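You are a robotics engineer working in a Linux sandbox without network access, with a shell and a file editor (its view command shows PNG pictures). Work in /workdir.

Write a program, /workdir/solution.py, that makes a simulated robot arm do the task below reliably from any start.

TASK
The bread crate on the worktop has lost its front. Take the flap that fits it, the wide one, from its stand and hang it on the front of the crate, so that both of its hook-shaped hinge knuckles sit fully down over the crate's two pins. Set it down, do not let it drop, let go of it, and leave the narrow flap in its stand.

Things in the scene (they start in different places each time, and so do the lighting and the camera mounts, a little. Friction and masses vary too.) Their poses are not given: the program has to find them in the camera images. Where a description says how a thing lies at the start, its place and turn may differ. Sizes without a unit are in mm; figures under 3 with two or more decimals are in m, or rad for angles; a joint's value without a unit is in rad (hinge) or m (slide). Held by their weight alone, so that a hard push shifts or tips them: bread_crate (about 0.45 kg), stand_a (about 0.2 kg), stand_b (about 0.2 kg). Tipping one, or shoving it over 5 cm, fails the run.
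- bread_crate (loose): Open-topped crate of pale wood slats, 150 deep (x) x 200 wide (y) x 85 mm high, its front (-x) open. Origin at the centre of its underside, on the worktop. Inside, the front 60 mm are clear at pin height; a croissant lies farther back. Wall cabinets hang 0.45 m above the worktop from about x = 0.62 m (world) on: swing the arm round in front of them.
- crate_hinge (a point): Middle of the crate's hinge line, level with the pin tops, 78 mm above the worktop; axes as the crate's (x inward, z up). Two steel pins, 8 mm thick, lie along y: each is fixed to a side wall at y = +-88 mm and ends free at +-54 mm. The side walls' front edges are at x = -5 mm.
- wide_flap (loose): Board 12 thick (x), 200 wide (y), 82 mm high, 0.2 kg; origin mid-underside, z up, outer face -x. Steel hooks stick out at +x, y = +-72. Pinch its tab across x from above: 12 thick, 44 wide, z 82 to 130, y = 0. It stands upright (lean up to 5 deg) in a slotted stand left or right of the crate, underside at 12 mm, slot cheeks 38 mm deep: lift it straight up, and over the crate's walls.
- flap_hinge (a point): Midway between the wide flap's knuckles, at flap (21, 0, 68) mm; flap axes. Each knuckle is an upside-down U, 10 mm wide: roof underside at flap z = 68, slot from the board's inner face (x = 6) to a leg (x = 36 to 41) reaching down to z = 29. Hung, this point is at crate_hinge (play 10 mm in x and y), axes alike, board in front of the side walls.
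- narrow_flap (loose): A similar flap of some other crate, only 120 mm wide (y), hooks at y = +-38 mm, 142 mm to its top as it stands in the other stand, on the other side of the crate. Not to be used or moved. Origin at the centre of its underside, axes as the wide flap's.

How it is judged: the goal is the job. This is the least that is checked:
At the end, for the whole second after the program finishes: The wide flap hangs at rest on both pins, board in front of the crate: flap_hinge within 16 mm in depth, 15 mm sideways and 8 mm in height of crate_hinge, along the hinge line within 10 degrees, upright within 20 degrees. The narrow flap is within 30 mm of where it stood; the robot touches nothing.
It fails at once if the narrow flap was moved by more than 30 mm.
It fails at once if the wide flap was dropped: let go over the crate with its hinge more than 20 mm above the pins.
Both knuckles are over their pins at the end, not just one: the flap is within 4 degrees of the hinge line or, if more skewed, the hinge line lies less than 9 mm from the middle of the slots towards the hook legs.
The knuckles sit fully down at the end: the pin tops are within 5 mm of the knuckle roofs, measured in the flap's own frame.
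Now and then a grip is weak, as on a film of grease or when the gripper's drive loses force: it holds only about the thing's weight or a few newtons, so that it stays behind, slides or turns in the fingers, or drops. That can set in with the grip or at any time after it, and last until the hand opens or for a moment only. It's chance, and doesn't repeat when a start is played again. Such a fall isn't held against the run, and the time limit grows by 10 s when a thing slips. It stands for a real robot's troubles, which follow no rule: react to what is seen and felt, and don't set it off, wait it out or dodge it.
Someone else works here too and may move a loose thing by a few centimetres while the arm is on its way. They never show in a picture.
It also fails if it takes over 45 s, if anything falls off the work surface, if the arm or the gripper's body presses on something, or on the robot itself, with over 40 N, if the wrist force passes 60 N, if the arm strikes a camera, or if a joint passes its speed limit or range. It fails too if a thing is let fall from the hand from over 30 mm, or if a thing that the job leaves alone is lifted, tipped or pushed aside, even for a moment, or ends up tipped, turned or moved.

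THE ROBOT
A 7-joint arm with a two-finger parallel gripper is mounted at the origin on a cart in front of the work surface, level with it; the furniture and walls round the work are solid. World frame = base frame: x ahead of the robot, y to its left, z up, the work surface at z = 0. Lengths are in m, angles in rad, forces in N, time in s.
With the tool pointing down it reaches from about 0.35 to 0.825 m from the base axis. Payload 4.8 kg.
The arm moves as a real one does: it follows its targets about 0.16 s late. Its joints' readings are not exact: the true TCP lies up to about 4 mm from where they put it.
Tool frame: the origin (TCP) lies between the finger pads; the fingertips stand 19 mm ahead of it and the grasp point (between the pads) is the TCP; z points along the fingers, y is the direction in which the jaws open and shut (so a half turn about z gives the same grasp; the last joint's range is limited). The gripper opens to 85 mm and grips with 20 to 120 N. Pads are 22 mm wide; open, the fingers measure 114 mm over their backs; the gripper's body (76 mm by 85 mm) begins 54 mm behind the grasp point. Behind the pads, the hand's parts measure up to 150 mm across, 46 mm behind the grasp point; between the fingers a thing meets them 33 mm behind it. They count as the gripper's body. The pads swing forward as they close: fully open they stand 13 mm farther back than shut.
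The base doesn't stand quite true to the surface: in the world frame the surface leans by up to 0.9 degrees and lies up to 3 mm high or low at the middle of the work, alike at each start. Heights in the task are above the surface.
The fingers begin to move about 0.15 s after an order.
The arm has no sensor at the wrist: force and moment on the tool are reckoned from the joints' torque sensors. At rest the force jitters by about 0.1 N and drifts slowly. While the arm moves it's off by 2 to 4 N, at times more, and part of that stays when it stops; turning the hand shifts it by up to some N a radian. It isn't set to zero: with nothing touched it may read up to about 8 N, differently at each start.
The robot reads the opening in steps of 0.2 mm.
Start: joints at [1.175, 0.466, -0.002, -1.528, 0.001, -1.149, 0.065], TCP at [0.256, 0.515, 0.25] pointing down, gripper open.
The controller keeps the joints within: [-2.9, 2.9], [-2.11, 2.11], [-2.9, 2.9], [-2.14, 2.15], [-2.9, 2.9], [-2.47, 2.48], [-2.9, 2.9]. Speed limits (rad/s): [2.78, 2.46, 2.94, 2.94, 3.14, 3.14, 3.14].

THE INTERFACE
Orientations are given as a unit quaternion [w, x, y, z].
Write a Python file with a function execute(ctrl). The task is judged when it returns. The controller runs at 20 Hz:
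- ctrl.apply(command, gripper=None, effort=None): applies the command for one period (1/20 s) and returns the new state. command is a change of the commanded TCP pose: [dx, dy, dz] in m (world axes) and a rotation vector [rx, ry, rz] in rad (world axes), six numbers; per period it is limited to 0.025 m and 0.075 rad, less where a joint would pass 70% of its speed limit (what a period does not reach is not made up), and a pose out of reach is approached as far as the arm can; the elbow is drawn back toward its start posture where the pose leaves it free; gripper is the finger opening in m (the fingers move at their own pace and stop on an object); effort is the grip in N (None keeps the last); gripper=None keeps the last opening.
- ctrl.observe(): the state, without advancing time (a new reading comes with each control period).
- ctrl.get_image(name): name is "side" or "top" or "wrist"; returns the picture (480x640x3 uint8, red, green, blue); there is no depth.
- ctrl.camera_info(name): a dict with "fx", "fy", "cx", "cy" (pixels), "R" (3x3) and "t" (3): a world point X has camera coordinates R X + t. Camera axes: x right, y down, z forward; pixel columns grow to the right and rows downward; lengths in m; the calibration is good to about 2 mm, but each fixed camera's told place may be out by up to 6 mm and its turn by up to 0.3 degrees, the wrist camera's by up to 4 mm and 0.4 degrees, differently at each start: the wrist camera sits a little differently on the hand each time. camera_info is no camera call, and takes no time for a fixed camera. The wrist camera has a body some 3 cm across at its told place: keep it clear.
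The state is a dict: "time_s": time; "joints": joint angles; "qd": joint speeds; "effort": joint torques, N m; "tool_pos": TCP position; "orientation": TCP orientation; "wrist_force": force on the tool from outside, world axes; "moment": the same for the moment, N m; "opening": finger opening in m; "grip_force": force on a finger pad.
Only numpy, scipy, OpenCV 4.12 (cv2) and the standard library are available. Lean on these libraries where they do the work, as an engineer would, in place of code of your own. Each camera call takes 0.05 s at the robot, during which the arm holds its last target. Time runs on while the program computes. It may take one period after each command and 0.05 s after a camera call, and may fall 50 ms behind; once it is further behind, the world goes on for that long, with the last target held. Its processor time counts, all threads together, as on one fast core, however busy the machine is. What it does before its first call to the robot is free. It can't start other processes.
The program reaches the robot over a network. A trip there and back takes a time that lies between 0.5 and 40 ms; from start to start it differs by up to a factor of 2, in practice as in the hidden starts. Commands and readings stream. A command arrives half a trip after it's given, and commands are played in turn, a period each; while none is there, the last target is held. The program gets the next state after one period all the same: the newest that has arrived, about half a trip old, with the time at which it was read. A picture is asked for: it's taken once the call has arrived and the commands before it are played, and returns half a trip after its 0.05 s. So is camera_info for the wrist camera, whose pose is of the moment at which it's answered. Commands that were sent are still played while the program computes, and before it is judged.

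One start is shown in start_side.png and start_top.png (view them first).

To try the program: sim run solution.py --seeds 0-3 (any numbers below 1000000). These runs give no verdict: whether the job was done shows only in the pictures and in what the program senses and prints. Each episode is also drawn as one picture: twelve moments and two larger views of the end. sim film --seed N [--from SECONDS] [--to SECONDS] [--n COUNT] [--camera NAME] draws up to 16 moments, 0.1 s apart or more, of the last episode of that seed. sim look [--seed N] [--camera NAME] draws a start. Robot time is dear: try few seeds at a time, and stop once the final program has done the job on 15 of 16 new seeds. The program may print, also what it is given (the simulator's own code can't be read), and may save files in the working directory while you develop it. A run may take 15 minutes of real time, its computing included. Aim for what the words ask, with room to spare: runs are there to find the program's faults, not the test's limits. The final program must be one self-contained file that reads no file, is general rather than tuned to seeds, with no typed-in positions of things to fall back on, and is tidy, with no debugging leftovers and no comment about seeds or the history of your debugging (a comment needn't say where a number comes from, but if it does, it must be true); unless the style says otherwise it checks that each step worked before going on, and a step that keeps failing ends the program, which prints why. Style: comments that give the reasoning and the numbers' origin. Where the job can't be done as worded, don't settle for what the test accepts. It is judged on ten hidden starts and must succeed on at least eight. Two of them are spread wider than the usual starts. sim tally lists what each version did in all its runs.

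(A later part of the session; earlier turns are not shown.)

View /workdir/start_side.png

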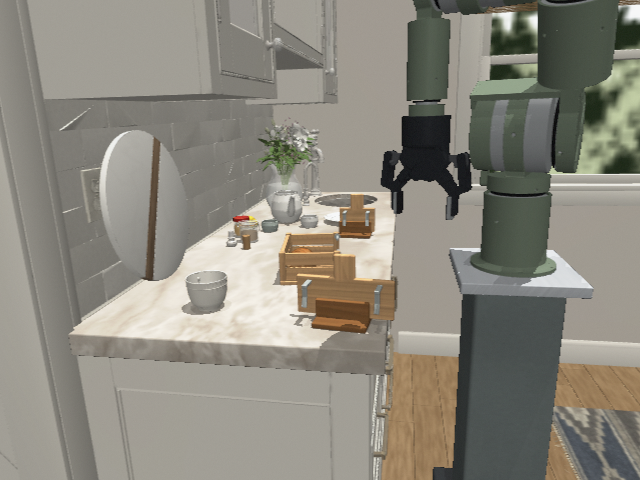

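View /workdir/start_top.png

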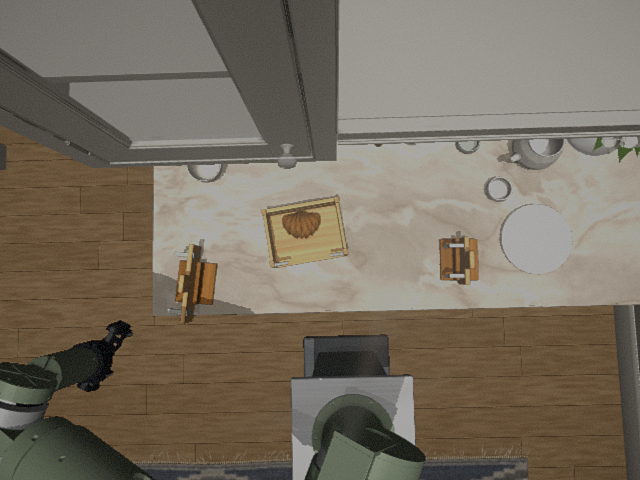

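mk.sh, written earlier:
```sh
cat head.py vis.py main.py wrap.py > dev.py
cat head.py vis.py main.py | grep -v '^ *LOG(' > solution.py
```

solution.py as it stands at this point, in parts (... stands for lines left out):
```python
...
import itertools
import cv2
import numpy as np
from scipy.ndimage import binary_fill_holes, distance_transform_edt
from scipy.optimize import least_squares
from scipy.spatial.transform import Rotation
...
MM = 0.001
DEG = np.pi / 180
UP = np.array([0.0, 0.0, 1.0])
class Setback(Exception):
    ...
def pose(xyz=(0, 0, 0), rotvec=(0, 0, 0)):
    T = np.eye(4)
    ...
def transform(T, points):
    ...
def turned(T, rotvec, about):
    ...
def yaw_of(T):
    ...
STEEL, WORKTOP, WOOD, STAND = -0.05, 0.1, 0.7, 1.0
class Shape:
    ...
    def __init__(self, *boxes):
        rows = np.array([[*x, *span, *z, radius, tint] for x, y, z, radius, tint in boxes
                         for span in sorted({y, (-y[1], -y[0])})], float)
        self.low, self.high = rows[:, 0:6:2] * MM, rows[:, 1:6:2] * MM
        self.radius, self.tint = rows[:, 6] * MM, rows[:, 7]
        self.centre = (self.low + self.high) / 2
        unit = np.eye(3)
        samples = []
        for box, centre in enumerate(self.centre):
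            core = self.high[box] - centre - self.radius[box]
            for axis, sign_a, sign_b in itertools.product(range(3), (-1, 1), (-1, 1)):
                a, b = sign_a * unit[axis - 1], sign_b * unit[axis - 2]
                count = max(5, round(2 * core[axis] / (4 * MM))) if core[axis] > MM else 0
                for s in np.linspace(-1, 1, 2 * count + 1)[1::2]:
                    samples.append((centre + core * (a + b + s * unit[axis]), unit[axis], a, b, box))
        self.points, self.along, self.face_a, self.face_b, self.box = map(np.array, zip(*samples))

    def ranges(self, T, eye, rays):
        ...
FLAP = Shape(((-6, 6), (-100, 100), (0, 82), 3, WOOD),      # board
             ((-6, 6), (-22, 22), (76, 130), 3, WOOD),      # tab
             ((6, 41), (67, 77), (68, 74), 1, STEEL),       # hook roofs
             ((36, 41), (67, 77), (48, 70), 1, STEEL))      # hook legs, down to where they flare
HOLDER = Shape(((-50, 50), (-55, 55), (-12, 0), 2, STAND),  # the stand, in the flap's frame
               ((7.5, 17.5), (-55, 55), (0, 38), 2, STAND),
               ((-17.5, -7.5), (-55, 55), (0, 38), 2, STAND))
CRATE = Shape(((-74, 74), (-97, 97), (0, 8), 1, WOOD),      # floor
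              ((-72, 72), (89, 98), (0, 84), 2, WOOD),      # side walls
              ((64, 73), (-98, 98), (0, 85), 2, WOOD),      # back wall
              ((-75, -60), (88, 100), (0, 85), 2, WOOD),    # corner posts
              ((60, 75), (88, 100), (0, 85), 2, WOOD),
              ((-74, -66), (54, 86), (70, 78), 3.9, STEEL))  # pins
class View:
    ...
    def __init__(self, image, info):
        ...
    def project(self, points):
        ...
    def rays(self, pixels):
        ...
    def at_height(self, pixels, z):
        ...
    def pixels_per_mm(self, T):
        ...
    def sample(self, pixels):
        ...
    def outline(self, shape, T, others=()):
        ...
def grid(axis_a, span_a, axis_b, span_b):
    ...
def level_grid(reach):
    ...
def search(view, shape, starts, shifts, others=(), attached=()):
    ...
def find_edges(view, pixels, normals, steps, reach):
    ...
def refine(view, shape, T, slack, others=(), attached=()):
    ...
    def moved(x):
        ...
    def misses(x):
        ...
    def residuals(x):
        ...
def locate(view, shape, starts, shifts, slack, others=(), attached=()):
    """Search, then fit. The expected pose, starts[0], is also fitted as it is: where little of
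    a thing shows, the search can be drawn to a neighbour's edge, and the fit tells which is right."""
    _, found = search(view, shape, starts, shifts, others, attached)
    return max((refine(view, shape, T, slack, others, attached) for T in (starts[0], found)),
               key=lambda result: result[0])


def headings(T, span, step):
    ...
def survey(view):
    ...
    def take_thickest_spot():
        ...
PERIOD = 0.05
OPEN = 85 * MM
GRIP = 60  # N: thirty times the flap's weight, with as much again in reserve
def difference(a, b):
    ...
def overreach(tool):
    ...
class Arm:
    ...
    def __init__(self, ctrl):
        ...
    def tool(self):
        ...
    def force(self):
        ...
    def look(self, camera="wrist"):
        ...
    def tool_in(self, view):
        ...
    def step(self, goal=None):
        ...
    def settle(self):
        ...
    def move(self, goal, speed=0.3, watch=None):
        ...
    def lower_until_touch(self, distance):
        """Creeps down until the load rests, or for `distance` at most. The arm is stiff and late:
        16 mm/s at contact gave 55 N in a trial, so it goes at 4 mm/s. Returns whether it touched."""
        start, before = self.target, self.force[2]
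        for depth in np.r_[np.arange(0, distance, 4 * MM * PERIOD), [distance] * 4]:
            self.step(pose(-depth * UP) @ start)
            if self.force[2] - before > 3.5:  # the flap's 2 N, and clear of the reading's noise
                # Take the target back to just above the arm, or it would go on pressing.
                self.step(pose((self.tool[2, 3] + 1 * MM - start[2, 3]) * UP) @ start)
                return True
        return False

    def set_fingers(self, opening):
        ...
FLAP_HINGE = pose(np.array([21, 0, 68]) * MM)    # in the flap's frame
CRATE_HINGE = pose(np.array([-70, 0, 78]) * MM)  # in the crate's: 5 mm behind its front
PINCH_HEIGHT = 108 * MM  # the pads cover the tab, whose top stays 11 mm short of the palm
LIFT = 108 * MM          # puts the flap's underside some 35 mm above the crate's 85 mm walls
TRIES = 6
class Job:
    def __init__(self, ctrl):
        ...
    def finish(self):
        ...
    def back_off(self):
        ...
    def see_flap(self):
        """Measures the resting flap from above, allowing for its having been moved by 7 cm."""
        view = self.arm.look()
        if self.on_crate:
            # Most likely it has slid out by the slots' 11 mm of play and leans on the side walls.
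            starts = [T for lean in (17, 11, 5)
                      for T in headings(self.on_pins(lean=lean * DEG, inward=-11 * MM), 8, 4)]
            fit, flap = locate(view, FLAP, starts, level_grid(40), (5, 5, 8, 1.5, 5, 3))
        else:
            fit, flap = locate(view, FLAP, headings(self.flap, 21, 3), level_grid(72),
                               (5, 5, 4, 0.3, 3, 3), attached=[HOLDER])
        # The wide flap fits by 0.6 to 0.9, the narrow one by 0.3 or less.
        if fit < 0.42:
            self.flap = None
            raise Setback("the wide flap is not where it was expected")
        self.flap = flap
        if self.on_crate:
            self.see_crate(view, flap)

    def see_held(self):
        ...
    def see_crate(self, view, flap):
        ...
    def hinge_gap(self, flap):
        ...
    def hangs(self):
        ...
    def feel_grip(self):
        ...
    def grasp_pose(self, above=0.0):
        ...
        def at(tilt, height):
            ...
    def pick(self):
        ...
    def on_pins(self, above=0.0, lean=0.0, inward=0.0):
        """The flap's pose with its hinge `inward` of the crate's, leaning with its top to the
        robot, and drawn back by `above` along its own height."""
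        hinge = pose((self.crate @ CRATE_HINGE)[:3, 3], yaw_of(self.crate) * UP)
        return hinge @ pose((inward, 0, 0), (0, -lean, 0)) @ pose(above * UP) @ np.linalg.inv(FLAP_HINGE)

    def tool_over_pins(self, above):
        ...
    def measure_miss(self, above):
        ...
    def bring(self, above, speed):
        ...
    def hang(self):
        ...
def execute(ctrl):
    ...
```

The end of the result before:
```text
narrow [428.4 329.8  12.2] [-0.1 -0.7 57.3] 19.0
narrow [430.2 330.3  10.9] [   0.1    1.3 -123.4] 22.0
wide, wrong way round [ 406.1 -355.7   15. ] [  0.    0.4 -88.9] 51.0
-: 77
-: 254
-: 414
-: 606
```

```bash
cd /workdir; python3 - <<'E'
s=open('main.py').read()
s=s.replace('''            fit, flap = locate(view, FLAP, headings(self.flap, 21, 3), level_grid(72),
                               (5, 5, 4, 0.3, 3, 3), attached=[HOLDER])
''','''            slack = (5, 5, 4, 0.3, 3, 3)
            ahead = locate(view, FLAP, headings(self.flap, 21, 3), level_grid(72), slack,
                           attached=[HOLDER])
            # Only the faint hooks tell its front from its back, and they show better from here.
            behind = refine(view, FLAP, ahead[1] @ pose(rotvec=np.pi * UP), slack, attached=[HOLDER])
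            fit, flap = max(ahead, behind, key=lambda result: result[0])
''')
s=s.replace('''a thing shows, the search can be drawn to a neighbour's edge, and the fit tells which is right."""''','''a thing shows, the search can be drawn to a neighbour's edge. The better fit is returned."""''')
s=s.replace('''        return hinge @ pose((inward, 0, 0), (0, -lean, 0)) @ pose(above * UP) @ np.linalg.inv(FLAP_HINGE)''','''        hinge = hinge @ pose((inward, 0, 0), (0, -lean, 0)) @ pose(above * UP)
        return hinge @ np.linalg.inv(FLAP_HINGE)''')
s=s.replace('''        16 mm/s at contact gave 55 N in a trial, so it goes at 4 mm/s. Returns whether it touched."""''','''        a contact peaks at some 3 N per mm/s, so it goes at 4 mm/s. Returns whether it touched."""''')
s=s.replace("fits by 0.6 to 0.9, the narrow one by 0.3 or less","fits by 0.6 to 0.9, the narrow one by about 0.2")
s=s.replace("rot_","rot_")
s=s.replace('''            behind = refine(view, FLAP, ahead[1] @ pose(rotvec=np.pi * UP), slack, attached=[HOLDER])''','''            half_turned = ahead[1] @ pose(rotvec=np.pi * UP)
            behind = refine(view, FLAP, half_turned, slack, attached=[HOLDER])''')
open('main.py','w').write(s)
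s=open('vis.py').read()
s=s.replace('''                    samples.append((centre + core * (a + b + s * unit[axis]), unit[axis], a, b, box))''','''                    point = centre + core * (a + b + s * unit[axis])
                    samples.append((point, unit[axis], a, b, box))''')
open('vis.py','w').write(s)
E
sh mk.sh; cat solution.py
```

```text
"""Takes the wide flap from its stand and hangs it on the bread crate's pins.

Things are found by fitting the outlines of simple box models to the pictures: roughly in the top
camera's, then closely in the wrist camera's. Over the crate the wrist camera sees the held flap
and the pins in one picture, so the errors of the camera mount and of the arm cancel there.
Every step is checked; after a setback the job goes on from what is then seen and felt.

Poses are 4x4 matrices, in the world frame unless said otherwise.
"""
import itertools

import cv2
import numpy as np
from scipy.ndimage import binary_fill_holes, distance_transform_edt
from scipy.optimize import least_squares
from scipy.spatial.transform import Rotation

cv2.setNumThreads(1)  # all threads' time is charged, so more of them gain nothing

MM = 0.001
DEG = np.pi / 180
UP = np.array([0.0, 0.0, 1.0])


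class Setback(Exception):
    """A step did not work."""


def pose(xyz=(0, 0, 0), rotvec=(0, 0, 0)):
    T = np.eye(4)
    T[:3, :3] = Rotation.from_rotvec(rotvec).as_matrix()
    T[:3, 3] = xyz
    return T


def transform(T, points):
    return np.asarray(points) @ T[:3, :3].T + T[:3, 3]


def turned(T, rotvec, about):
    """T turned by a world rotation vector about a world point."""
    return pose(about, rotvec) @ pose(-np.asarray(about)) @ T


def yaw_of(T):
    """Heading of a thing, taken from its y axis so that a lean does not disturb it."""
    return np.arctan2(-T[0, 1], T[1, 1])


# ---------------------------------------------------------------------------------------------
# Seeing

# "Tint" is log(red / blue). Shade scales both channels alike, so the tint ignores the hard
# shadows. These are rough values read from the pictures; only their differences are used.
STEEL, WORKTOP, WOOD, STAND = -0.05, 0.1, 0.7, 1.0


class Shape:
    """A thing made of rounded boxes, each given as (x span, y span, z span, edge radius, tint)
    in mm and mirrored in y. Its edges are sampled every 4 mm, and short ones more closely,
    since they alone tell where along its length a thing lies."""

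    def __init__(self, *boxes):
        rows = np.array([[*x, *span, *z, radius, tint] for x, y, z, radius, tint in boxes
                         for span in sorted({y, (-y[1], -y[0])})], float)
        self.low, self.high = rows[:, 0:6:2] * MM, rows[:, 1:6:2] * MM
        self.radius, self.tint = rows[:, 6] * MM, rows[:, 7]
        self.centre = (self.low + self.high) / 2
        unit = np.eye(3)
        samples = []
        for box, centre in enumerate(self.centre):
            core = self.high[box] - centre - self.radius[box]
            for axis, sign_a, sign_b in itertools.product(range(3), (-1, 1), (-1, 1)):
                a, b = sign_a * unit[axis - 1], sign_b * unit[axis - 2]
                count = max(5, round(2 * core[axis] / (4 * MM))) if core[axis] > MM else 0
                for s in np.linspace(-1, 1, 2 * count + 1)[1::2]:
                    point = centre + core * (a + b + s * unit[axis])
                    samples.append((point, unit[axis], a, b, box))
        self.points, self.along, self.face_a, self.face_b, self.box = map(np.array, zip(*samples))

    def ranges(self, T, eye, rays):
        """How far each ray runs to each box (slab test); inf for a miss."""
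        eye = (eye - T[:3, 3]) @ T[:3, :3]
        rays = (rays @ T[:3, :3]).T[:, :, None] + 1e-12
        a, b = (self.low - eye).T[:, None] / rays, (self.high - eye).T[:, None] / rays
        enter, leave = np.minimum(a, b).max(0), np.maximum(a, b).min(0)
        return np.where((enter < leave) & (enter > 0), enter, np.inf)


# Sizes are the task's. What it leaves out (edge radii, the thickness of the hooks' roofs, the
# crate's slats and corner posts, the stand) was measured in wrist pictures.
FLAP = Shape(((-6, 6), (-100, 100), (0, 82), 3, WOOD),      # board
             ((-6, 6), (-22, 22), (76, 130), 3, WOOD),      # tab
             ((6, 41), (67, 77), (68, 74), 1, STEEL),       # hook roofs
             ((36, 41), (67, 77), (48, 70), 1, STEEL))      # hook legs, down to where they flare
HOLDER = Shape(((-50, 50), (-55, 55), (-12, 0), 2, STAND),  # the stand, in the flap's frame
               ((7.5, 17.5), (-55, 55), (0, 38), 2, STAND),
               ((-17.5, -7.5), (-55, 55), (0, 38), 2, STAND))
CRATE = Shape(((-74, 74), (-97, 97), (0, 8), 1, WOOD),      # floor
              ((-72, 72), (89, 98), (0, 84), 2, WOOD),      # side walls
              ((64, 73), (-98, 98), (0, 85), 2, WOOD),      # back wall
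              ((-75, -60), (88, 100), (0, 85), 2, WOOD),    # corner posts
              ((60, 75), (88, 100), (0, 85), 2, WOOD),
              ((-74, -66), (54, 86), (70, 78), 3.9, STEEL))  # pins


class View:
    """One picture with its calibration."""

    def __init__(self, image, info):
        rgb = image.astype(np.float32) + 8  # the offset calms the ratio in near-black pixels
        self.tint = cv2.GaussianBlur(np.log(rgb[..., 0] / rgb[..., 2]), (0, 0), 0.7)
        self.black = cv2.blur(image[..., 0], (3, 3)) < 25  # the gripper, where it hides things
        K = np.array([[info["fx"], 0, info["cx"]], [0, info["fy"], info["cy"]], [0, 0, 1]])
        R, t = np.array(info["R"]), np.array(info["t"])
        self.focal = info["fx"]
        self.P = K @ np.c_[R, t]
        self.unproject = np.linalg.inv(K @ R)
        self.eye = -R.T @ t
        self.frame = pose(self.eye, Rotation.from_matrix(R.T).as_rotvec())

    def project(self, points):
        h = points @ self.P[:, :3].T + self.P[:, 3]
        return h[..., :2] / h[..., 2:]

    def rays(self, pixels):
        return np.c_[pixels, np.ones(len(pixels))] @ self.unproject.T

    def at_height(self, pixels, z):
        rays = self.rays(pixels)
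        return self.eye + rays * (z - self.eye[2]) / rays[:, 2:]

    def pixels_per_mm(self, T):
        return self.focal * MM / np.linalg.norm(transform(T, 70 * MM * UP) - self.eye)

    def sample(self, pixels):
        return cv2.remap(self.tint, pixels.astype(np.float32), None, cv2.INTER_LINEAR,
                         borderMode=cv2.BORDER_REPLICATE)

    def outline(self, shape, T, others=()):
        """The points of a shape's outline that should show as a step in tint, given the other
        (shape, pose) pairs that may hide or back it: the points in the shape's frame, their
        pixels, their outward normals in the picture, and the step from outside to inside."""
        sight = shape.points - transform(np.linalg.inv(T), self.eye)
        rim = np.sum(sight * shape.face_a, 1) * np.sum(sight * shape.face_b, 1) < 0
        out = np.cross(sight[rim], shape.along[rim])
        out /= np.linalg.norm(out, axis=1, keepdims=True)
        out *= np.sign(np.sum(out * (shape.face_a + shape.face_b)[rim], 1))[:, None]
        box = shape.box[rim]
        points = shape.points[rim] + shape.radius[box, None] * out
        pixels = self.project(transform(T, points))
        tangents = self.project(transform(T, points + MM * shape.along[rim])) - pixels
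        lengths = np.linalg.norm(tangents, axis=1) + 1e-9
        normals = tangents[:, ::-1] * [1, -1] / lengths[:, None]
        outward = self.project(transform(T, points + MM * out)) - pixels
        normals *= np.sign(np.sum(outward * normals, 1))[:, None]

        # One ray just inside and one outside each point tell what is seen on either side.
        scene = [(shape, T), *others]
        gap = max(2, 2 * self.pixels_per_mm(T))
        rays = self.rays(np.vstack([pixels - 0.5 * normals, pixels + gap * normals]))
        ranges = [s.ranges(Ts, self.eye, rays) for s, Ts in scene] + [np.full((len(rays), 1), 99)]
        inside, outside = np.hstack(ranges).argmin(1).reshape(2, -1)
        tints = np.concatenate([s.tint for s, _ in scene] + [[WORKTOP]])
        steps = tints[inside] - tints[outside]
        u, v = np.round(pixels - 2 * normals).astype(int).T
        keep = (inside == box) & (steps != 0) & (lengths > 0.2 * lengths.max())  # not end-on
        keep &= np.all((pixels > 2) & (pixels < [637, 477]), 1)
        keep &= ~self.black[v.clip(0, 479), u.clip(0, 639)]
        return points[keep], pixels[keep], normals[keep], steps[keep]


def grid(axis_a, span_a, axis_b, span_b):
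    """Shifts 4 mm apart in a plane; the spans are (from, to) in mm."""
    a, b = np.meshgrid(*(np.arange(low, high + 1, 4) * MM for low, high in (span_a, span_b)))
    return a.reshape(-1, 1) * axis_a + b.reshape(-1, 1) * axis_b


def level_grid(reach):
    return grid([1, 0, 0], (-reach, reach), [0, 1, 0], (-reach, reach))


def search(view, shape, starts, shifts, others=(), attached=()):
    """Coarse step: of all start poses with all shifts, the one whose outline best lies on tint
    steps. `attached` shapes share its pose as a backdrop. Returns (score from 0 to 1, pose)."""
    best = (0.0, starts[0])
    for T in starts:
        outline = view.outline(shape, T, [*others, *((s, T) for s in attached)])
        points, _, normals, steps = (column[::2] for column in outline)
        if len(points) < 10:
            continue
        h = (transform(T, points) @ view.P[:, :3].T + view.P[:, 3]).astype(np.float32)
        h = h + (shifts @ view.P[:, :3].T).astype(np.float32)[:, None]
        pixels = h[..., :2] / h[..., 2:]
        across = (normals * max(1.5, 3 * view.pixels_per_mm(T))).astype(np.float32)
        seen = view.sample(pixels - across) - view.sample(pixels + across)
        # The faint steel-on-worktop steps are easily mimicked by the marble, so they count less.
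        scores = np.clip(seen * np.sign(steps), 0, np.abs(steps)).sum(1) / np.abs(steps).sum()
        if scores.max() > best[0]:
            best = (scores.max(), pose(shifts[scores.argmax()]) @ T)
    return best


def find_edges(view, pixels, normals, steps, reach):
    """Looks up to `reach` pixels along each normal for the expected step in tint. Returns the
    pixels where the steps lie, and which of them are clear enough to use."""
    half = int(2 * max(2, reach)) + 2
    offsets = np.arange(-half, half + 1) / 2
    profile = view.sample(pixels[:, None] + offsets[:, None] * normals[:, None])
    seen = (profile[:, :-4] - profile[:, 4:]) * np.sign(steps)[:, None]
    offsets = offsets[2:-2]
    share = seen / np.abs(steps)[:, None]
    peak = (np.minimum(share, 1) + 0.1 * seen - 0.3 * np.abs(offsets) / offsets[-1]).argmax(1)
    weights = np.maximum(seen, 0) ** 2 * (np.abs(offsets - offsets[peak, None]) <= 1.5) + 1e-9
    offset = weights @ offsets / weights.sum(1)
    return pixels + offset[:, None] * normals, share[np.arange(len(peak)), peak] > 0.3


def refine(view, shape, T, slack, others=(), attached=()):
    """Fine step: least-squares fit of the outline to the picture's edges, looking ever nearer.
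    `slack` is how far each of the six coordinates (mm and degrees, in the shape's axes) may be
    expected to be off; it holds those that the picture shows poorly. Returns (share of the
    outline that lies on an edge, pose)."""
    slack = np.array(slack) * np.repeat([MM, DEG], 3)
    scale = view.pixels_per_mm(T)
    noise = max(1, 0.6 * scale)  # a pixel, or from close by the shapes' own error of 0.6 mm

    def moved(x):
        return T @ pose(*(x * slack).reshape(2, 3))

    def misses(x):
        return np.sum((view.project(transform(moved(x), points)) - edges) * normals, 1) / noise

    def residuals(x):
        # Cauchy loss on the edges only, halved since neighbouring samples err alike.
        r = misses(x)
        return np.r_[0.5 * np.sign(r) * width * np.sqrt(np.log1p((r / width) ** 2)), x]

    x = np.zeros(6)
    for reach in (6, 4, 2.5, 1.5):
        Tx = moved(x)
        points, pixels, normals, steps = view.outline(
            shape, Tx, [*others, *((s, Tx) for s in attached)])
        if len(points) < 20:
            return 0.0, T
        edges, clear = find_edges(view, pixels, normals, steps, reach * scale)
        points, edges, normals = points[clear], edges[clear], normals[clear]
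        width = max(1, reach / 2)
        x = least_squares(residuals, x, method="lm", max_nfev=60, ftol=1e-3).x
    return np.sum(np.abs(misses(x)) < 1.5) / len(clear), moved(x)


def locate(view, shape, starts, shifts, slack, others=(), attached=()):
    """Search, then fit. The expected pose, starts[0], is also fitted as it is: where little of
    a thing shows, the search can be drawn to a neighbour's edge. The better fit is returned."""
    _, found = search(view, shape, starts, shifts, others, attached)
    return max((refine(view, shape, T, slack, others, attached) for T in (starts[0], found)),
               key=lambda result: result[0])


def headings(T, span, step):
    """T, followed by T turned about the vertical by up to `span` degrees each way."""
    angles = sorted(range(-span, span + 1, step), key=abs)
    return [turned(T, angle * DEG * UP, T[:3, 3]) for angle in angles]


def survey(view):
    """Finds the crate, and the wide flap standing in its stand, in a top picture."""
    # The floor has the tint of wood, so only the worktop is searched. Its front and left edges
    # lie at x = 0.32 and y = 0.53 in the top picture.
    rows, columns = np.indices(view.tint.shape).reshape(2, -1)
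    x, y, _ = view.at_height(np.c_[columns, rows], 0).T.reshape(3, *view.tint.shape)
    worktop = (x > 0.335) & (x < 0.75) & (np.abs(y) < 0.51)
    level = np.median(view.tint[worktop])
    wood = worktop & (view.tint > level + 0.2)
    if not wood.any():
        raise Setback("nothing wooden is to be seen from above")
    # Glare can wash the colours out: stretch the tint until wood has its usual contrast.
    view.tint *= (WOOD - WORKTOP) / (np.median(view.tint[wood]) - level)
    # Overexposed wood pales and steel has no colour, so holes in the blobs are filled.
    wood = cv2.morphologyEx(wood.astype(np.uint8), cv2.MORPH_CLOSE, np.ones((3, 3), np.uint8))
    depth = distance_transform_edt(binary_fill_holes(wood))

    def take_thickest_spot():
        _, radius, _, pixel = cv2.minMaxLoc(depth)
        cv2.circle(depth, pixel, int(1.7 * radius) + 2, 0, -1)
        return view.at_height([pixel], 40 * MM)[0] * [1, 1, 0]  # the things' middle height

    # The crate is the thickest blob; its open front faces the robot.
    fit, crate = locate(view, CRATE, headings(pose(take_thickest_spot()), 60, 4), level_grid(48),
                        (5, 5, 2, 0.3, 0.3, 3))
    if fit < 0.4:
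        raise Setback("the crate is not to be seen from above")
    corners = transform(crate, list(itertools.product(*zip(CRATE.low.min(0), CRATE.high.max(0)))))
    cv2.fillConvexPoly(depth, cv2.convexHull(view.project(corners).round().astype(np.int32)), 0)

    # The stands come next. The wide model fits about twice as well at the wide flap as at the
    # narrow one, and the wrist camera checks the choice before anything is touched.
    spots = [pose(take_thickest_spot() + 12 * MM * UP) for _ in range(2)]
    found = [locate(view, FLAP, headings(spot, 180, 4), level_grid(36), (5, 5, 2, 0.3, 1, 3),
< truncated lines 301-382 >
...alg.norm(difference(self.target, self.tool).reshape(2, 3), axis=1)
        if shift > 8 * MM or turn > 2 * DEG:
            self.target = self.tool

    def move(self, goal, speed=0.3, watch=None):
        """Moves along a line, bent where need be round the base and the cabinets. `speed` is the
        peak; `watch` is called every period."""
        start = self.target
        change = difference(start, goal)
        distance, angle = np.linalg.norm(change.reshape(2, 3), axis=1)
        # A cubic ramp peaks at 1.5 times its mean speed and accelerates by 6 d / t^2. Turning at
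        # 1.1 rad/s keeps the joints under the controller's 70 %; 1.5 m/s^2 adds little to the
        # load on the grip.
        duration = max(1.5 * distance / speed, 1.5 * angle / 1.1, np.sqrt(6 * distance / 1.5))
        inner = min(0.40, np.hypot(*start[:2, 3]), np.hypot(*goal[:2, 3]))  # reach ends at 0.35
        forces = [self.force]
        for s in np.linspace(0, 1, int(duration / PERIOD) + 2)[1:]:
            part = change * (3 * s ** 2 - 2 * s ** 3)
            T = pose(part[:3]) @ turned(start, part[3:], start[:3, 3])
            T[:2, 3] *= max(1, inner / np.hypot(*T[:2, 3]))
            T[0, 3] -= max(0, overreach(T))
            self.step(T)
            # The force reading drifts by several N as the hand moves, so only a jump counts.
            forces = forces[-4:] + [self.force]
            if np.linalg.norm(forces[-1] - forces[0]) > 15:
                self.step(pose(-2 * MM * change[:3] / (distance + 1e-9)) @ self.tool)
                raise Setback("the arm ran into something")
            if watch:
                watch()
        self.settle()

    def lower_until_touch(self, distance):
        """Creeps down until the load rests, or for `distance` at most. The arm is stiff and late:
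        a contact peaks at some 3 N per mm/s, so it goes at 4 mm/s. Returns whether it touched."""
        start, before = self.target, self.force[2]
        for depth in np.r_[np.arange(0, distance, 4 * MM * PERIOD), [distance] * 4]:
            self.step(pose(-depth * UP) @ start)
            if self.force[2] - before > 3.5:  # the flap's 2 N, and clear of the reading's noise
                # Take the target back to just above the arm, or it would go on pressing.
                self.step(pose((self.tool[2, 3] + 1 * MM - start[2, 3]) * UP) @ start)
                return True
        return False

    def set_fingers(self, opening):
        """Orders an opening and waits until the fingers have started (0.15 s) and stopped."""
        self.opening = opening
        for tick in range(20):
            before = self.state["opening"]
            self.step()
            if tick >= 4 and abs(self.state["opening"] - before) < 0.3 * MM:
                break


# ---------------------------------------------------------------------------------------------
# The job

FLAP_HINGE = pose(np.array([21, 0, 68]) * MM)    # in the flap's frame
CRATE_HINGE = pose(np.array([-70, 0, 78]) * MM)  # in the crate's: 5 mm behind its front
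PINCH_HEIGHT = 108 * MM  # the pads cover the tab, whose top stays 11 mm short of the palm
LIFT = 108 * MM          # puts the flap's underside some 35 mm above the crate's 85 mm walls
TRIES = 6


class Job:
    def __init__(self, ctrl):
        self.arm = Arm(ctrl)
        self.crate = None
        self.flap = None       # where the flap rests, or last rested; None if that is unknown
        self.on_crate = False  # whether that place is the crate rather than the stand
        self.held = None       # the flap's pose in the tool frame while it is held

    def finish(self):
        """Does whatever is left of the job; returns once the flap is seen to hang."""
        if self.flap is None:
            if np.linalg.norm(difference(self.arm.target, self.arm.home)) > 10 * MM:
                self.arm.move(self.arm.home, speed=0.45)  # out of the top camera's way
            self.crate, self.flap = survey(self.arm.look("top"))
            self.on_crate = False
        if self.held is None:
            if not self.on_crate:
                self.arm.move(self.grasp_pose(100 * MM), speed=0.45)
            self.see_flap()
            if self.on_crate and self.hangs():
                return
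            self.pick()
        self.hang()
        self.see_flap()
        if not self.hangs():
            raise Setback("the flap does not hang properly")

    def back_off(self):
        """After a setback: opens the hand if it is empty and rises clear of everything."""
        if self.held is None:
            self.arm.set_fingers(OPEN)
        T = self.arm.target
        self.arm.move(pose(max(0, 0.225 - T[2, 3]) * UP) @ T, speed=0.15)

    # Looking

    def see_flap(self):
        """Measures the resting flap from above, allowing for its having been moved by 7 cm."""
        view = self.arm.look()
        if self.on_crate:
            # Most likely it has slid out by the slots' 11 mm of play and leans on the side walls.
            starts = [T for lean in (17, 11, 5)
                      for T in headings(self.on_pins(lean=lean * DEG, inward=-11 * MM), 8, 4)]
            fit, flap = locate(view, FLAP, starts, level_grid(40), (5, 5, 8, 1.5, 5, 3))
        else:
            slack = (5, 5, 4, 0.3, 3, 3)
            ahead = locate(view, FLAP, headings(self.flap, 21, 3), level_grid(72), slack,
                           attached=[HOLDER])
            # Only the faint hooks tell its front from its back, and they show better from here.
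            half_turned = ahead[1] @ pose(rotvec=np.pi * UP)
            behind = refine(view, FLAP, half_turned, slack, attached=[HOLDER])
            fit, flap = max(ahead, behind, key=lambda result: result[0])
        # The wide flap fits by 0.6 to 0.9, the narrow one by about 0.2.
        if fit < 0.42:
            self.flap = None
            raise Setback("the wide flap is not where it was expected")
        self.flap = flap
        if self.on_crate:
            self.see_crate(view, flap)

    def see_held(self):
        """Measures how the flap sits in the fingers. Returns the picture and the flap's pose."""
        self.feel_grip()
        view = self.arm.look()
        tool = self.arm.tool_in(view)
        backdrop = [] if self.on_crate else [(HOLDER, self.flap)]
        # Between the pads it can only slide, or turn about the jaws' axis. From this close a small
        # turn looks much like a slide, and its weight keeps the flap from turning, so turns are
        # tried only if the fit is poor, and must do clearly better.
        fit, flap = refine(view, FLAP, tool @ self.held, (3, 4, 15, 0.7, 0.5, 1), backdrop)
        if fit < 0.5:
            starts = [turned(tool @ self.held, turn * DEG * tool[:3, 1], tool[:3, 3])
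                      for turn in (-24, -16, -8, 8, 16, 24)]
            other = max((refine(view, FLAP, T, (3, 6, 15, 3, 0.5, 1), backdrop) for T in starts),
                        key=lambda result: result[0])
            if other[0] > fit + 0.2:
                fit, flap = other
        if fit < 0.35:
            raise Setback("the flap is not to be seen in the fingers")
        self.held = np.linalg.inv(tool) @ flap
        return view, flap

    def see_crate(self, view, flap):
        """Measures the crate behind the flap, allowing for its having been moved by 7 cm."""
        fit, crate = locate(view, CRATE, headings(self.crate, 21, 3), level_grid(72),
                            (5, 5, 3, 0.3, 0.3, 3), [(FLAP, flap)])
        if fit < 0.55:
            raise Setback("the crate is not where it was expected")
        self.crate = crate

    def hinge_gap(self, flap):
        """The flap's hinge as seen from the crate's: offsets in mm, and turns in degrees."""
        gap = difference(np.eye(4), np.linalg.inv(self.crate @ CRATE_HINGE) @ flap @ FLAP_HINGE)
        return gap / np.repeat([MM, DEG], 3)

    def hangs(self):
        """Whether both knuckles are down on their pins: within the play and 5 mm of height,
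        give or take the measurement, level, square to the crate and leaning under 20 degrees."""
        return np.all(np.abs(self.hinge_gap(self.flap)) < [14, 13, 6, 3.5, 19.5, 3.5])

    def feel_grip(self):
        if self.arm.state["opening"] < 8 * MM:  # the tab is 12 mm thick
            self.held = None
            # From within 6 cm of the hinge line's middle it may well have landed on the pins.
            if np.linalg.norm(difference(self.arm.tool, self.on_pins())[:2]) < 60 * MM:
                self.on_crate = True
            raise Setback("the flap has left the fingers")
        if self.arm.state["grip_force"] < GRIP / 2:
            self.arm.effort = 2 * GRIP

    # Picking

    def grasp_pose(self, above=0.0):
        """The tool pose that pinches the tab, drawn back by `above` along the flap."""
        # Of the two ways round, take the one with the camera (tool +x) on the far side. The turn
        # to the crate then ends with the last joint near 90 degrees, well within its range.
        heading = -90 * DEG if np.cos(yaw_of(self.flap) - 65 * DEG) > 0 else 90 * DEG
        plumb = pose(PINCH_HEIGHT * UP, heading * UP) @ pose(rotvec=(np.pi, 0, 0))

        def at(tilt, height):
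            return self.flap @ pose(height * UP) @ plumb @ pose(rotvec=(0, tilt, 0))

        # Tilting about the jaws' axis leaves the pinch as it is but draws the wrist away from
        # the cabinets. Take the least tilt that leaves a further 5 mm all the way up.
        tilt = min(np.arange(0, 25, 2) * DEG,
                   key=lambda a: max(overreach(at(a, 0)), overreach(at(a, LIFT)), -5 * MM))
        return at(tilt, above)

    def pick(self):
        arm = self.arm
        arm.opening, arm.effort = OPEN, GRIP
        # Look again with the fingertips some 15 mm over the tab, until the flap is right below.
        for _ in range(3):
            arm.move(self.grasp_pose(55 * MM))
            self.see_flap()
            if np.linalg.norm(difference(arm.target, self.grasp_pose(55 * MM))[:3]) < 8 * MM:
                break
        else:
            raise Setback("the flap does not stay put")
        grasp, along = self.grasp_pose(), self.flap[:3, 2]
        arm.move(grasp, speed=0.12)
        arm.set_fingers(0)
        if abs(arm.state["opening"] - 12 * MM) > 3 * MM:
            raise Setback("the fingers did not close on the tab")
        self.held = np.linalg.inv(arm.tool) @ self.flap

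        # See that it comes along while the stand's 38 mm cheeks would still catch it.
        first_lift = 25 * MM
        self.see_held()
        before = self.held
        arm.move(pose(first_lift * along) @ grasp, speed=0.1)
        self.see_held()
        slid = -(np.linalg.inv(before) @ self.held)[2, 3]
        if slid > 4 * MM or arm.state["grip_force"] < 10:  # two looks agree within 2 mm
            if slid < first_lift - 4 * MM:
                arm.move(pose((slid + 4 * MM) * along) @ grasp, speed=0.05)
                arm.lower_until_touch(7 * MM)
            self.held = None
            raise Setback("the grip is weak, so the flap was left where it stood")
        arm.move(pose(LIFT * along) @ grasp, speed=0.2, watch=self.feel_grip)

    # Hanging

    def on_pins(self, above=0.0, lean=0.0, inward=0.0):
        """The flap's pose with its hinge `inward` of the crate's, leaning with its top to the
        robot, and drawn back by `above` along its own height."""
        hinge = pose((self.crate @ CRATE_HINGE)[:3, 3], yaw_of(self.crate) * UP)
        hinge = hinge @ pose((inward, 0, 0), (0, -lean, 0)) @ pose(above * UP)
        return hinge @ np.linalg.inv(FLAP_HINGE)

    def tool_over_pins(self, above):
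        """Where the tool must be to hold the flap `above` its place."""
        # It will lean towards the robot when let go, so it is given 4 degrees of that already,
        # which also keeps the wrist 25 mm further from the cabinets.
        for lean in np.arange(4, 13) * DEG:
            # The pins go into the middle of the slots, unless the lean would then take up more
            # than 6 mm of the 10 mm gap at the board's underside, 68 mm below them.
            inward = min(0, 6 * MM - (68 * MM - min(above, 68 * MM)) * np.sin(lean))
            tool = self.on_pins(above, lean, inward) @ np.linalg.inv(self.held)
            if overreach(tool) < 0:  # more lean only if the cabinets call for it
                break
        return tool

    def measure_miss(self, above):
        """Looks at flap and crate; returns how far the flap is beside where it should be at this
        height, and its pose."""
        view, flap = self.see_held()
        self.see_crate(view, flap)
        aim = self.tool_over_pins(above) @ self.held
        return np.linalg.norm(difference(aim @ FLAP_HINGE, flap @ FLAP_HINGE)[:2]), flap

    def bring(self, above, speed):
        self.arm.move(self.tool_over_pins(above), speed, self.feel_grip)

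    def hang(self):
        arm = self.arm
        # Line up over the walls, to within the 10 mm of play: half of what is left is made up
        # before the board is down to their tops.
        for speed in (0.3, 0.15, 0.15):
            self.bring(LIFT, speed)
            if self.measure_miss(LIFT)[0] < 10 * MM:
                break
        else:
            raise Setback("the flap cannot be brought over the pins")

        # At 50 mm the hooks' legs, 39 mm long, are still above the pins: last chance to correct.
        self.bring(50 * MM, 0.12)
        if self.measure_miss(50 * MM)[0] > 6 * MM:
            raise Setback("the flap is not in line with the pins")
        # The height is seen to about 3 mm; the rest of the way is felt. A slippery flap settles
        # without a force to feel, so it is the picture that decides.
        self.bring(7 * MM, 0.07)
        touched = arm.lower_until_touch(13 * MM)
        miss, flap = self.measure_miss(0)
        if miss > 6 * MM or abs(self.hinge_gap(flap)[2]) > (6 if touched else 4):
            raise Setback("the knuckles did not come down on the pins")

        # Free, the flap slides on the pins until its hooks' legs meet them and its underside rests
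        # on the side walls, leaning 17.5 degrees. Opening slowly lets a finger lead it there.
        for opening in np.arange(14 * MM, OPEN, 4 * MM):
            arm.opening = opening
            arm.step()
        arm.set_fingers(OPEN)
        self.held, self.on_crate = None, True
        arm.move(pose(100 * MM * flap[:3, 2]) @ arm.target, speed=0.25)


def execute(ctrl):
    job = Job(ctrl)
    failures = []
    while len(failures) < TRIES:
        try:
            if failures:
                job.back_off()
            job.finish()
            print("Done: the wide flap hangs on both pins.")
            return
        except Setback as why:
            print(f"Setback at {job.arm.state['time_s']:.1f} s: {why}.")
            failures.append(str(why))
            if failures.count(str(why)) == 3:
                break
    print(f"Giving up: {failures[-1]}.")
```

```bash
cd /workdir; python3 - <<'E'
s=open('vis.py').read()
a=s.index("def grid(");b=s.index("def search(")
s=s[:a]+'''def level_grid(reach):
    """Level shifts, 4 mm apart, of up to `reach` mm in x and y."""
    steps = np.arange(-reach, reach + 1, 4) * MM
    return np.array(list(itertools.product(steps, steps, [0])))


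'''+s[b:]
s=s.replace("as a backdrop. Returns (score from 0 to 1, pose).\"\"\"\n    best = (0.0, starts[0])","as a backdrop.\"\"\"\n    best_score, best = 0.0, starts[0]")
s=s.replace('''        if scores.max() > best[0]:
            best = (scores.max(), pose(shifts[scores.argmax()]) @ T)''','''        if scores.max() > best_score:
            best_score, best = scores.max(), pose(shifts[scores.argmax()]) @ T''')
open('vis.py','w').write(s)
s=open('main.py').read()
s=s.replace("_, found = search(","found = search(")
open('main.py','w').write(s)
E
sh mk.sh; sed -n 296,385p solution.py; grep -c LOG solution.py; sim run solution.py --seeds 1000-1007 | grep -v printed
```

```text
    found = [locate(view, FLAP, headings(spot, 180, 4), level_grid(36), (5, 5, 2, 0.3, 1, 3),
                    attached=[HOLDER]) for spot in spots]
    fit, flap = max(found, key=lambda result: result[0])
    if fit < 0.4:
        raise Setback("the wide flap is not to be seen standing; if it has fallen flat, "
                      "its tab cannot be pinched from above")
    return crate, flap


# ---------------------------------------------------------------------------------------------
# Moving

PERIOD = 0.05
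OPEN = 85 * MM
GRIP = 60  # N: thirty times the flap's weight, with as much again in reserve


def difference(a, b):
    """Shift and rotation vector, in world axes, that take pose a to pose b."""
    return np.r_[b[:3, 3] - a[:3, 3], Rotation.from_matrix(b[:3, :3] @ a[:3, :3].T).as_rotvec()]


def overreach(tool):
    """By how much (in x) the wrist housing would come nearer than 5 mm to the wall cabinets.

    By the joint readings and the fixed cameras, the housing is a drum of 50 mm radius, 347 mm
    behind the TCP, that juts out 145 mm to the arm's left; it is taken as a capsule 130 mm long.
    After a fast swing it was seen turned up to 7 degrees further forward than at rest.
    """
    radius = 50 * MM
    wrist = transform(tool, [0, 0, -347 * MM])
    bearing = np.arctan2(wrist[1], wrist[0]) - 7 * DEG
    axis = wrist + np.linspace(0, 130 * MM, 14)[:, None] * [-np.sin(bearing), np.cos(bearing), 0]
    # A door knob (triangulated in the fixed cameras) stands proud of the cabinet fronts at
    # x = 0.62. A paraboloid round it makes the limit continuous.
    knob, reach = np.array([0.593, 0.107, 0.568]), radius + 16 * MM
    at_knob = knob[0] - reach + np.sum((axis[:, 1:] - knob[1:]) ** 2, 1) / (2 * reach)
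    return np.max(axis[:, 0] - np.minimum(0.62 - radius, at_knob)) + 5 * MM


class Arm:
    """Keeps track of the commanded pose and moves it smoothly, watching the force."""

    def __init__(self, ctrl):
        self.ctrl = ctrl
        self.state = ctrl.observe()
        self.home = self.target = self.tool
        self.opening, self.effort = OPEN, GRIP
        self.mount = np.linalg.inv(self.tool) @ self.look().frame  # wrist camera in the tool frame

    @property
    def tool(self):
        turn = Rotation.from_quat(self.state["orientation"], scalar_first=True)
        return pose(self.state["tool_pos"], turn.as_rotvec())

    @property
    def force(self):
        return np.array(self.state["wrist_force"])

    def look(self, camera="wrist"):
        return View(self.ctrl.get_image(camera), self.ctrl.camera_info(camera))

    def tool_in(self, view):
        """The tool's pose at the moment of a wrist picture."""
        return view.frame @ np.linalg.inv(self.mount)

    def step(self, goal=None):
        """One period towards a pose, within the controller's limits, or holding still."""
        change = np.zeros(6) if goal is None else difference(self.target, goal)
        change /= max(1, np.linalg.norm(change[:3]) / 0.025, np.linalg.norm(change[3:]) / 0.075)
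        self.target = pose(change[:3]) @ turned(self.target, change[3:], self.target[:3, 3])
        self.state = self.ctrl.apply(change, gripper=self.opening, effort=self.effort)

    def settle(self):
        """Waits out the arm's lag of about three periods, then until it is all but still."""
        for tick in range(12):
            before = self.tool
            self.step()
            shift, turn = np.linalg.norm(difference(before, self.tool).reshape(2, 3), axis=1)
            if tick >= 3 and shift < 0.5 * MM and turn < 0.1 * DEG:
                break
        # The arm settles within some 3 mm. A greater gap means the controller cut a command short.
        shift, turn = np.linalg.norm(difference(self.target, self.tool).reshape(2, 3), axis=1)
        if shift > 8 * MM or turn > 2 * DEG:
            self.target = self.tool

    def move(self, goal, speed=0.3, watch=None):
        """Moves along a line, bent where need be round the base and the cabinets. `speed` is the
        peak; `watch` is called every period."""
        start = self.target
0
seed 1000: ran (19.49 s, 1.45 s of it while the program computed)
  peaks (forces smoothed over 0.04 s; joint_speed as a share of its limit): {'wrist_N': 11.62, 'joint_speed': 0.54}
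    Done: the wide flap hangs on both pins.
seed 1001: ran (20.76 s, 1.64 s of it while the program computed)
  peaks (forces smoothed over 0.04 s; joint_speed as a share of its limit): {'wrist_N': 15.14, 'joint_speed': 0.51}
    Done: the wide flap hangs on both pins.
seed 1002: ran (19.2 s, 1.48 s of it while the program computed)
  peaks (forces smoothed over 0.04 s; joint_speed as a share of its limit): {'wrist_N': 13.66, 'joint_speed': 0.17}
    Done: the wide flap hangs on both pins.
seed 1003: ran (21.02 s, 1.52 s of it while the program computed)
  peaks (forces smoothed over 0.04 s; joint_speed as a share of its limit): {'wrist_N': 25.01, 'joint_speed': 0.39}
    Done: the wide flap hangs on both pins.
seed 1004: ran (19.6 s, 1.63 s of it while the program computed)
  peaks (forces smoothed over 0.04 s; joint_speed as a share of its limit): {'wrist_N': 14.57, 'joint_speed': 0.21}
    Done: the wide flap hangs on both pins.
seed 1005: ran (19.21 s, 1.59 s of it while the program computed)
  peaks (forces smoothed over 0.04 s; joint_speed as a share of its limit): {'wrist_N': 12.21, 'joint_speed': 0.19}
    Done: the wide flap hangs on both pins.
seed 1006: ran (20.04 s, 1.43 s of it while the program computed)
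  peaks (forces smoothed over 0.04 s; joint_speed as a share of its limit): {'wrist_N': 12.17, 'joint_speed': 0.47}
    Done: the wide flap hangs on both pins.
seed 1007: ran (19.16 s, 1.48 s of it while the program computed)
  peaks (forces smoothed over 0.04 s; joint_speed as a share of its limit): {'wrist_N': 7.16, 'joint_speed': 0.19}
    Done: the wide flap hangs on both pins.
seed 1000 drawn, picture: /workdir/pics/film_36_1000.png
seed 1001 drawn, picture: /workdir/pics/film_36_1001.png
seed 1002 drawn, picture: /workdir/pics/film_36_1002.png
seed 1003 drawn, picture: /workdir/pics/film_36_1003.png
seed 1004 drawn, picture: /workdir/pics/film_36_1004.png
seed 1005 drawn, picture: /workdir/pics/film_36_1005.png
seed 1006 drawn, picture: /workdir/pics/film_36_1006.png
seed 1007 drawn, picture: /workdir/pics/film_36_1007.png
8 run
```

```bash
cd /workdir; sim run solution.py --seeds 1008-1015 | grep -v -e printed -e drawn; python3 -c "
import cv2,glob,numpy as np
O=[]
for s in range(1000,1016):
    im=cv2.imread(sorted(glob.glob(f'pics/film_*_{s}.png'))[-1])[675:]
    im=np.hstack([im[:,40:440],im[120:340,700:1130].repeat(1,0)[:0].reshape(450,0,3) if 0 else cv2.resize(im[100:400,700:1140],(560,450))])
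    cv2.putText(im,str(s),(5,440),0,1,(0,0,255),2);O.append(cv2.resize(im,(500,234),interpolation=cv2.INTER_AREA))
cv2.imwrite('m.png',np.vstack([np.hstack(O[i:i+4]) for i in range(0,16,4)]))"; sim tally
```

View /workdir/m.png

```text
seed 1008: ran (18.46 s, 1.51 s of it while the program computed)
  peaks (forces smoothed over 0.04 s; joint_speed as a share of its limit): {'wrist_N': 8.59, 'joint_speed': 0.24}
    Done: the wide flap hangs on both pins.
seed 1009: ran (19.52 s, 1.62 s of it while the program computed)
  peaks (forces smoothed over 0.04 s; joint_speed as a share of its limit): {'wrist_N': 9.19, 'joint_speed': 0.17}
    Done: the wide flap hangs on both pins.
seed 1010: ran (17.94 s, 1.49 s of it while the program computed)
  peaks (forces smoothed over 0.04 s; joint_speed as a share of its limit): {'wrist_N': 10.25, 'joint_speed': 0.18}
    Done: the wide flap hangs on both pins.
seed 1011: ran (18.89 s, 1.54 s of it while the program computed)
  peaks (forces smoothed over 0.04 s; joint_speed as a share of its limit): {'wrist_N': 9.31, 'joint_speed': 0.18}
    Done: the wide flap hangs on both pins.
seed 1012: ran (18.03 s, 1.43 s of it while the program computed)
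  peaks (forces smoothed over 0.04 s; joint_speed as a share of its limit): {'wrist_N': 11.52, 'joint_speed': 0.18}
    Done: the wide flap hangs on both pins.
seed 1013: ran (19.63 s, 1.52 s of it while the program computed)
  peaks (forces smoothed over 0.04 s; joint_speed as a share of its limit): {'wrist_N': 15.75, 'joint_speed': 0.45}
    Done: the wide flap hangs on both pins.
seed 1014: ran (18.93 s, 1.49 s of it while the program computed)
  peaks (forces smoothed over 0.04 s; joint_speed as a share of its limit): {'wrist_N': 8.94, 'joint_speed': 0.17}
    Done: the wide flap hangs on both pins.
seed 1015: ran (20.18 s, 1.52 s of it while the program computed)
  peaks (forces smoothed over 0.04 s; joint_speed as a share of its limit): {'wrist_N': 7.52, 'joint_speed': 0.55}
    Done: the wide flap hangs on both pins.
8 run
version 1, p0.py: 1 runs, on seeds 0; peak wrist force 0 N, highest fall 0 mm, largest shift of a thing to be left alone 0 mm
version 2, p1.py: 1 runs, on seeds 0; peak wrist force 10 N, highest fall 0 mm, largest shift of a thing to be left alone 2 mm
version 3, dev.py: 4 runs, on seeds 1-4; peak wrist force 55 N, highest fall 0 mm, largest shift of a thing to be left alone 1 mm
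version 4, dev.py: 4 runs, on seeds 1-2,4-5; peak wrist force 12 N, highest fall 0 mm, largest shift of a thing to be left alone 5 mm
version 5, dev.py: 8 runs, on seeds 6-13; peak wrist force 17 N, highest fall 0 mm, largest shift of a thing to be left alone 5 mm
version 6, dev1.py: 1 runs, on seeds 8; peak wrist force 32 N, highest fall 0 mm, largest shift of a thing to be left alone 1 mm
version 7, dev.py: 3 runs, on seeds 100,122,125; peak wrist force 11 N, highest fall 0 mm, largest shift of a thing to be left alone 4 mm
version 8, dev.py: 6 runs, on seeds 122,200-204; peak wrist force 27 N, highest fall 0 mm, largest shift of a thing to be left alone 3 mm
version 9, solution.py as it stands: 16 runs, on seeds 1000-1015; peak wrist force 25 N, highest fall 0 mm, largest shift of a thing to be left alone 3 mm
```

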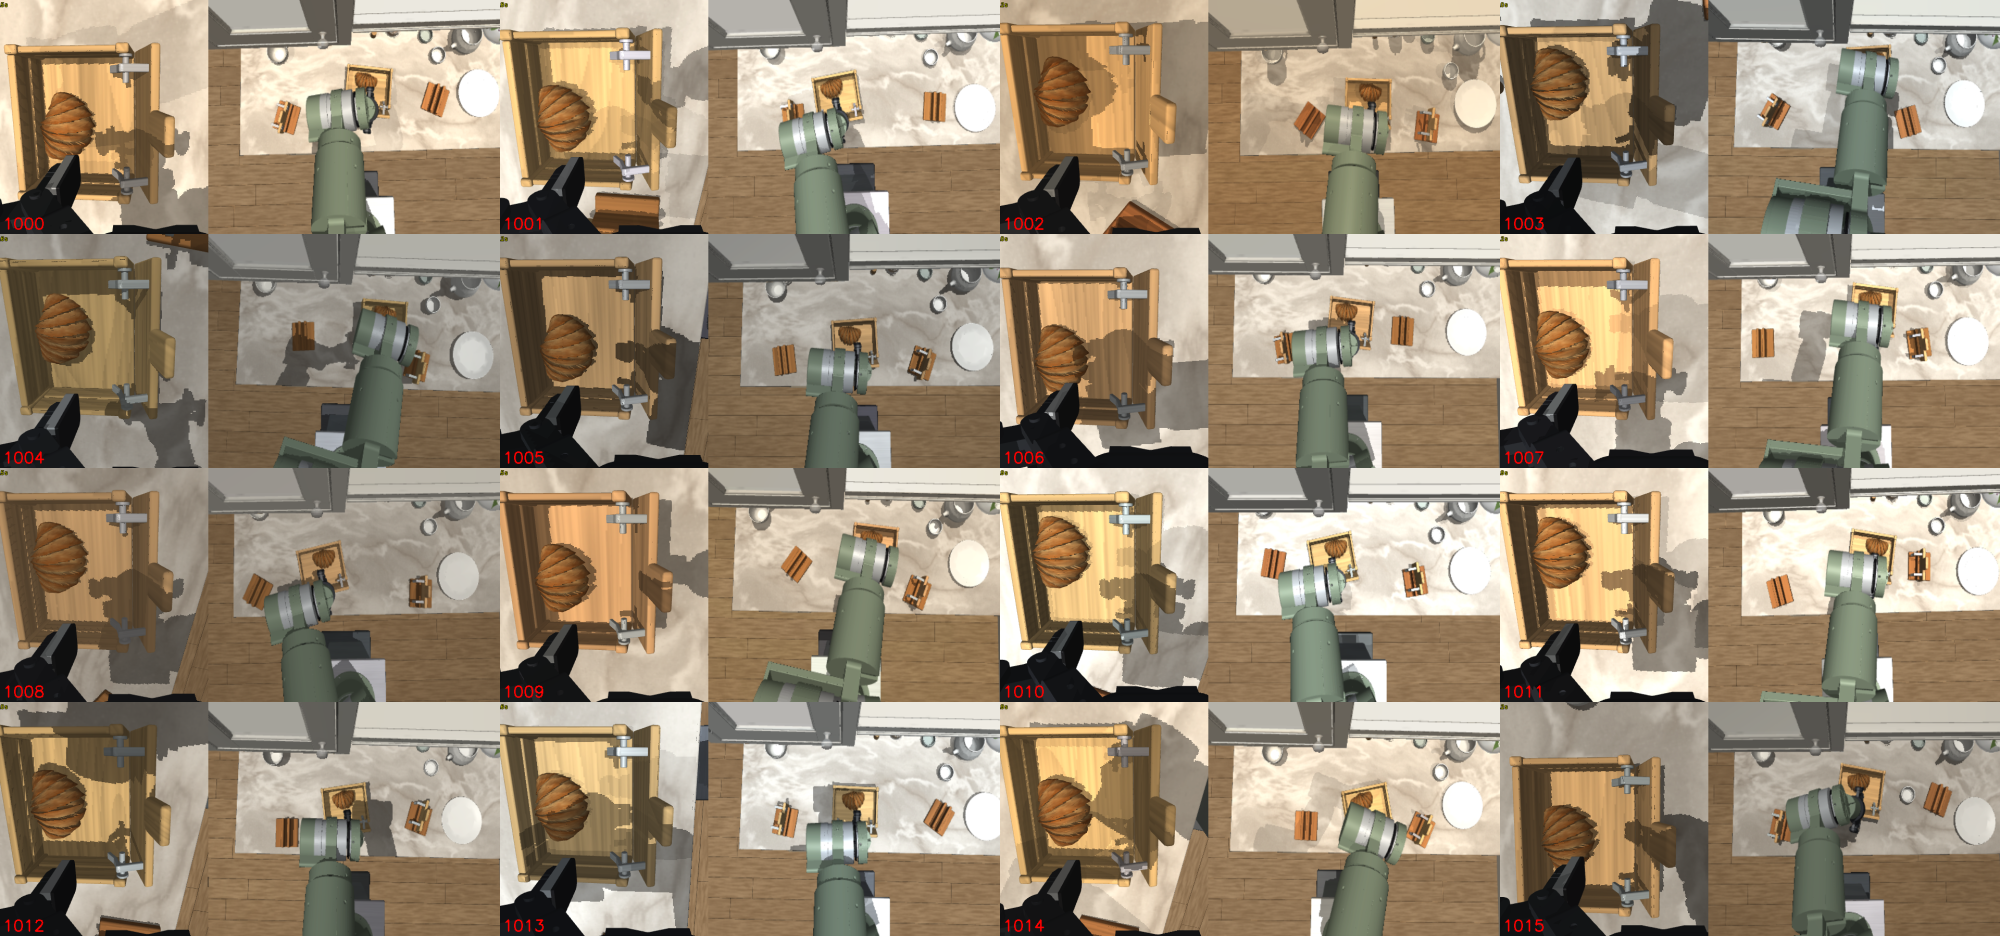

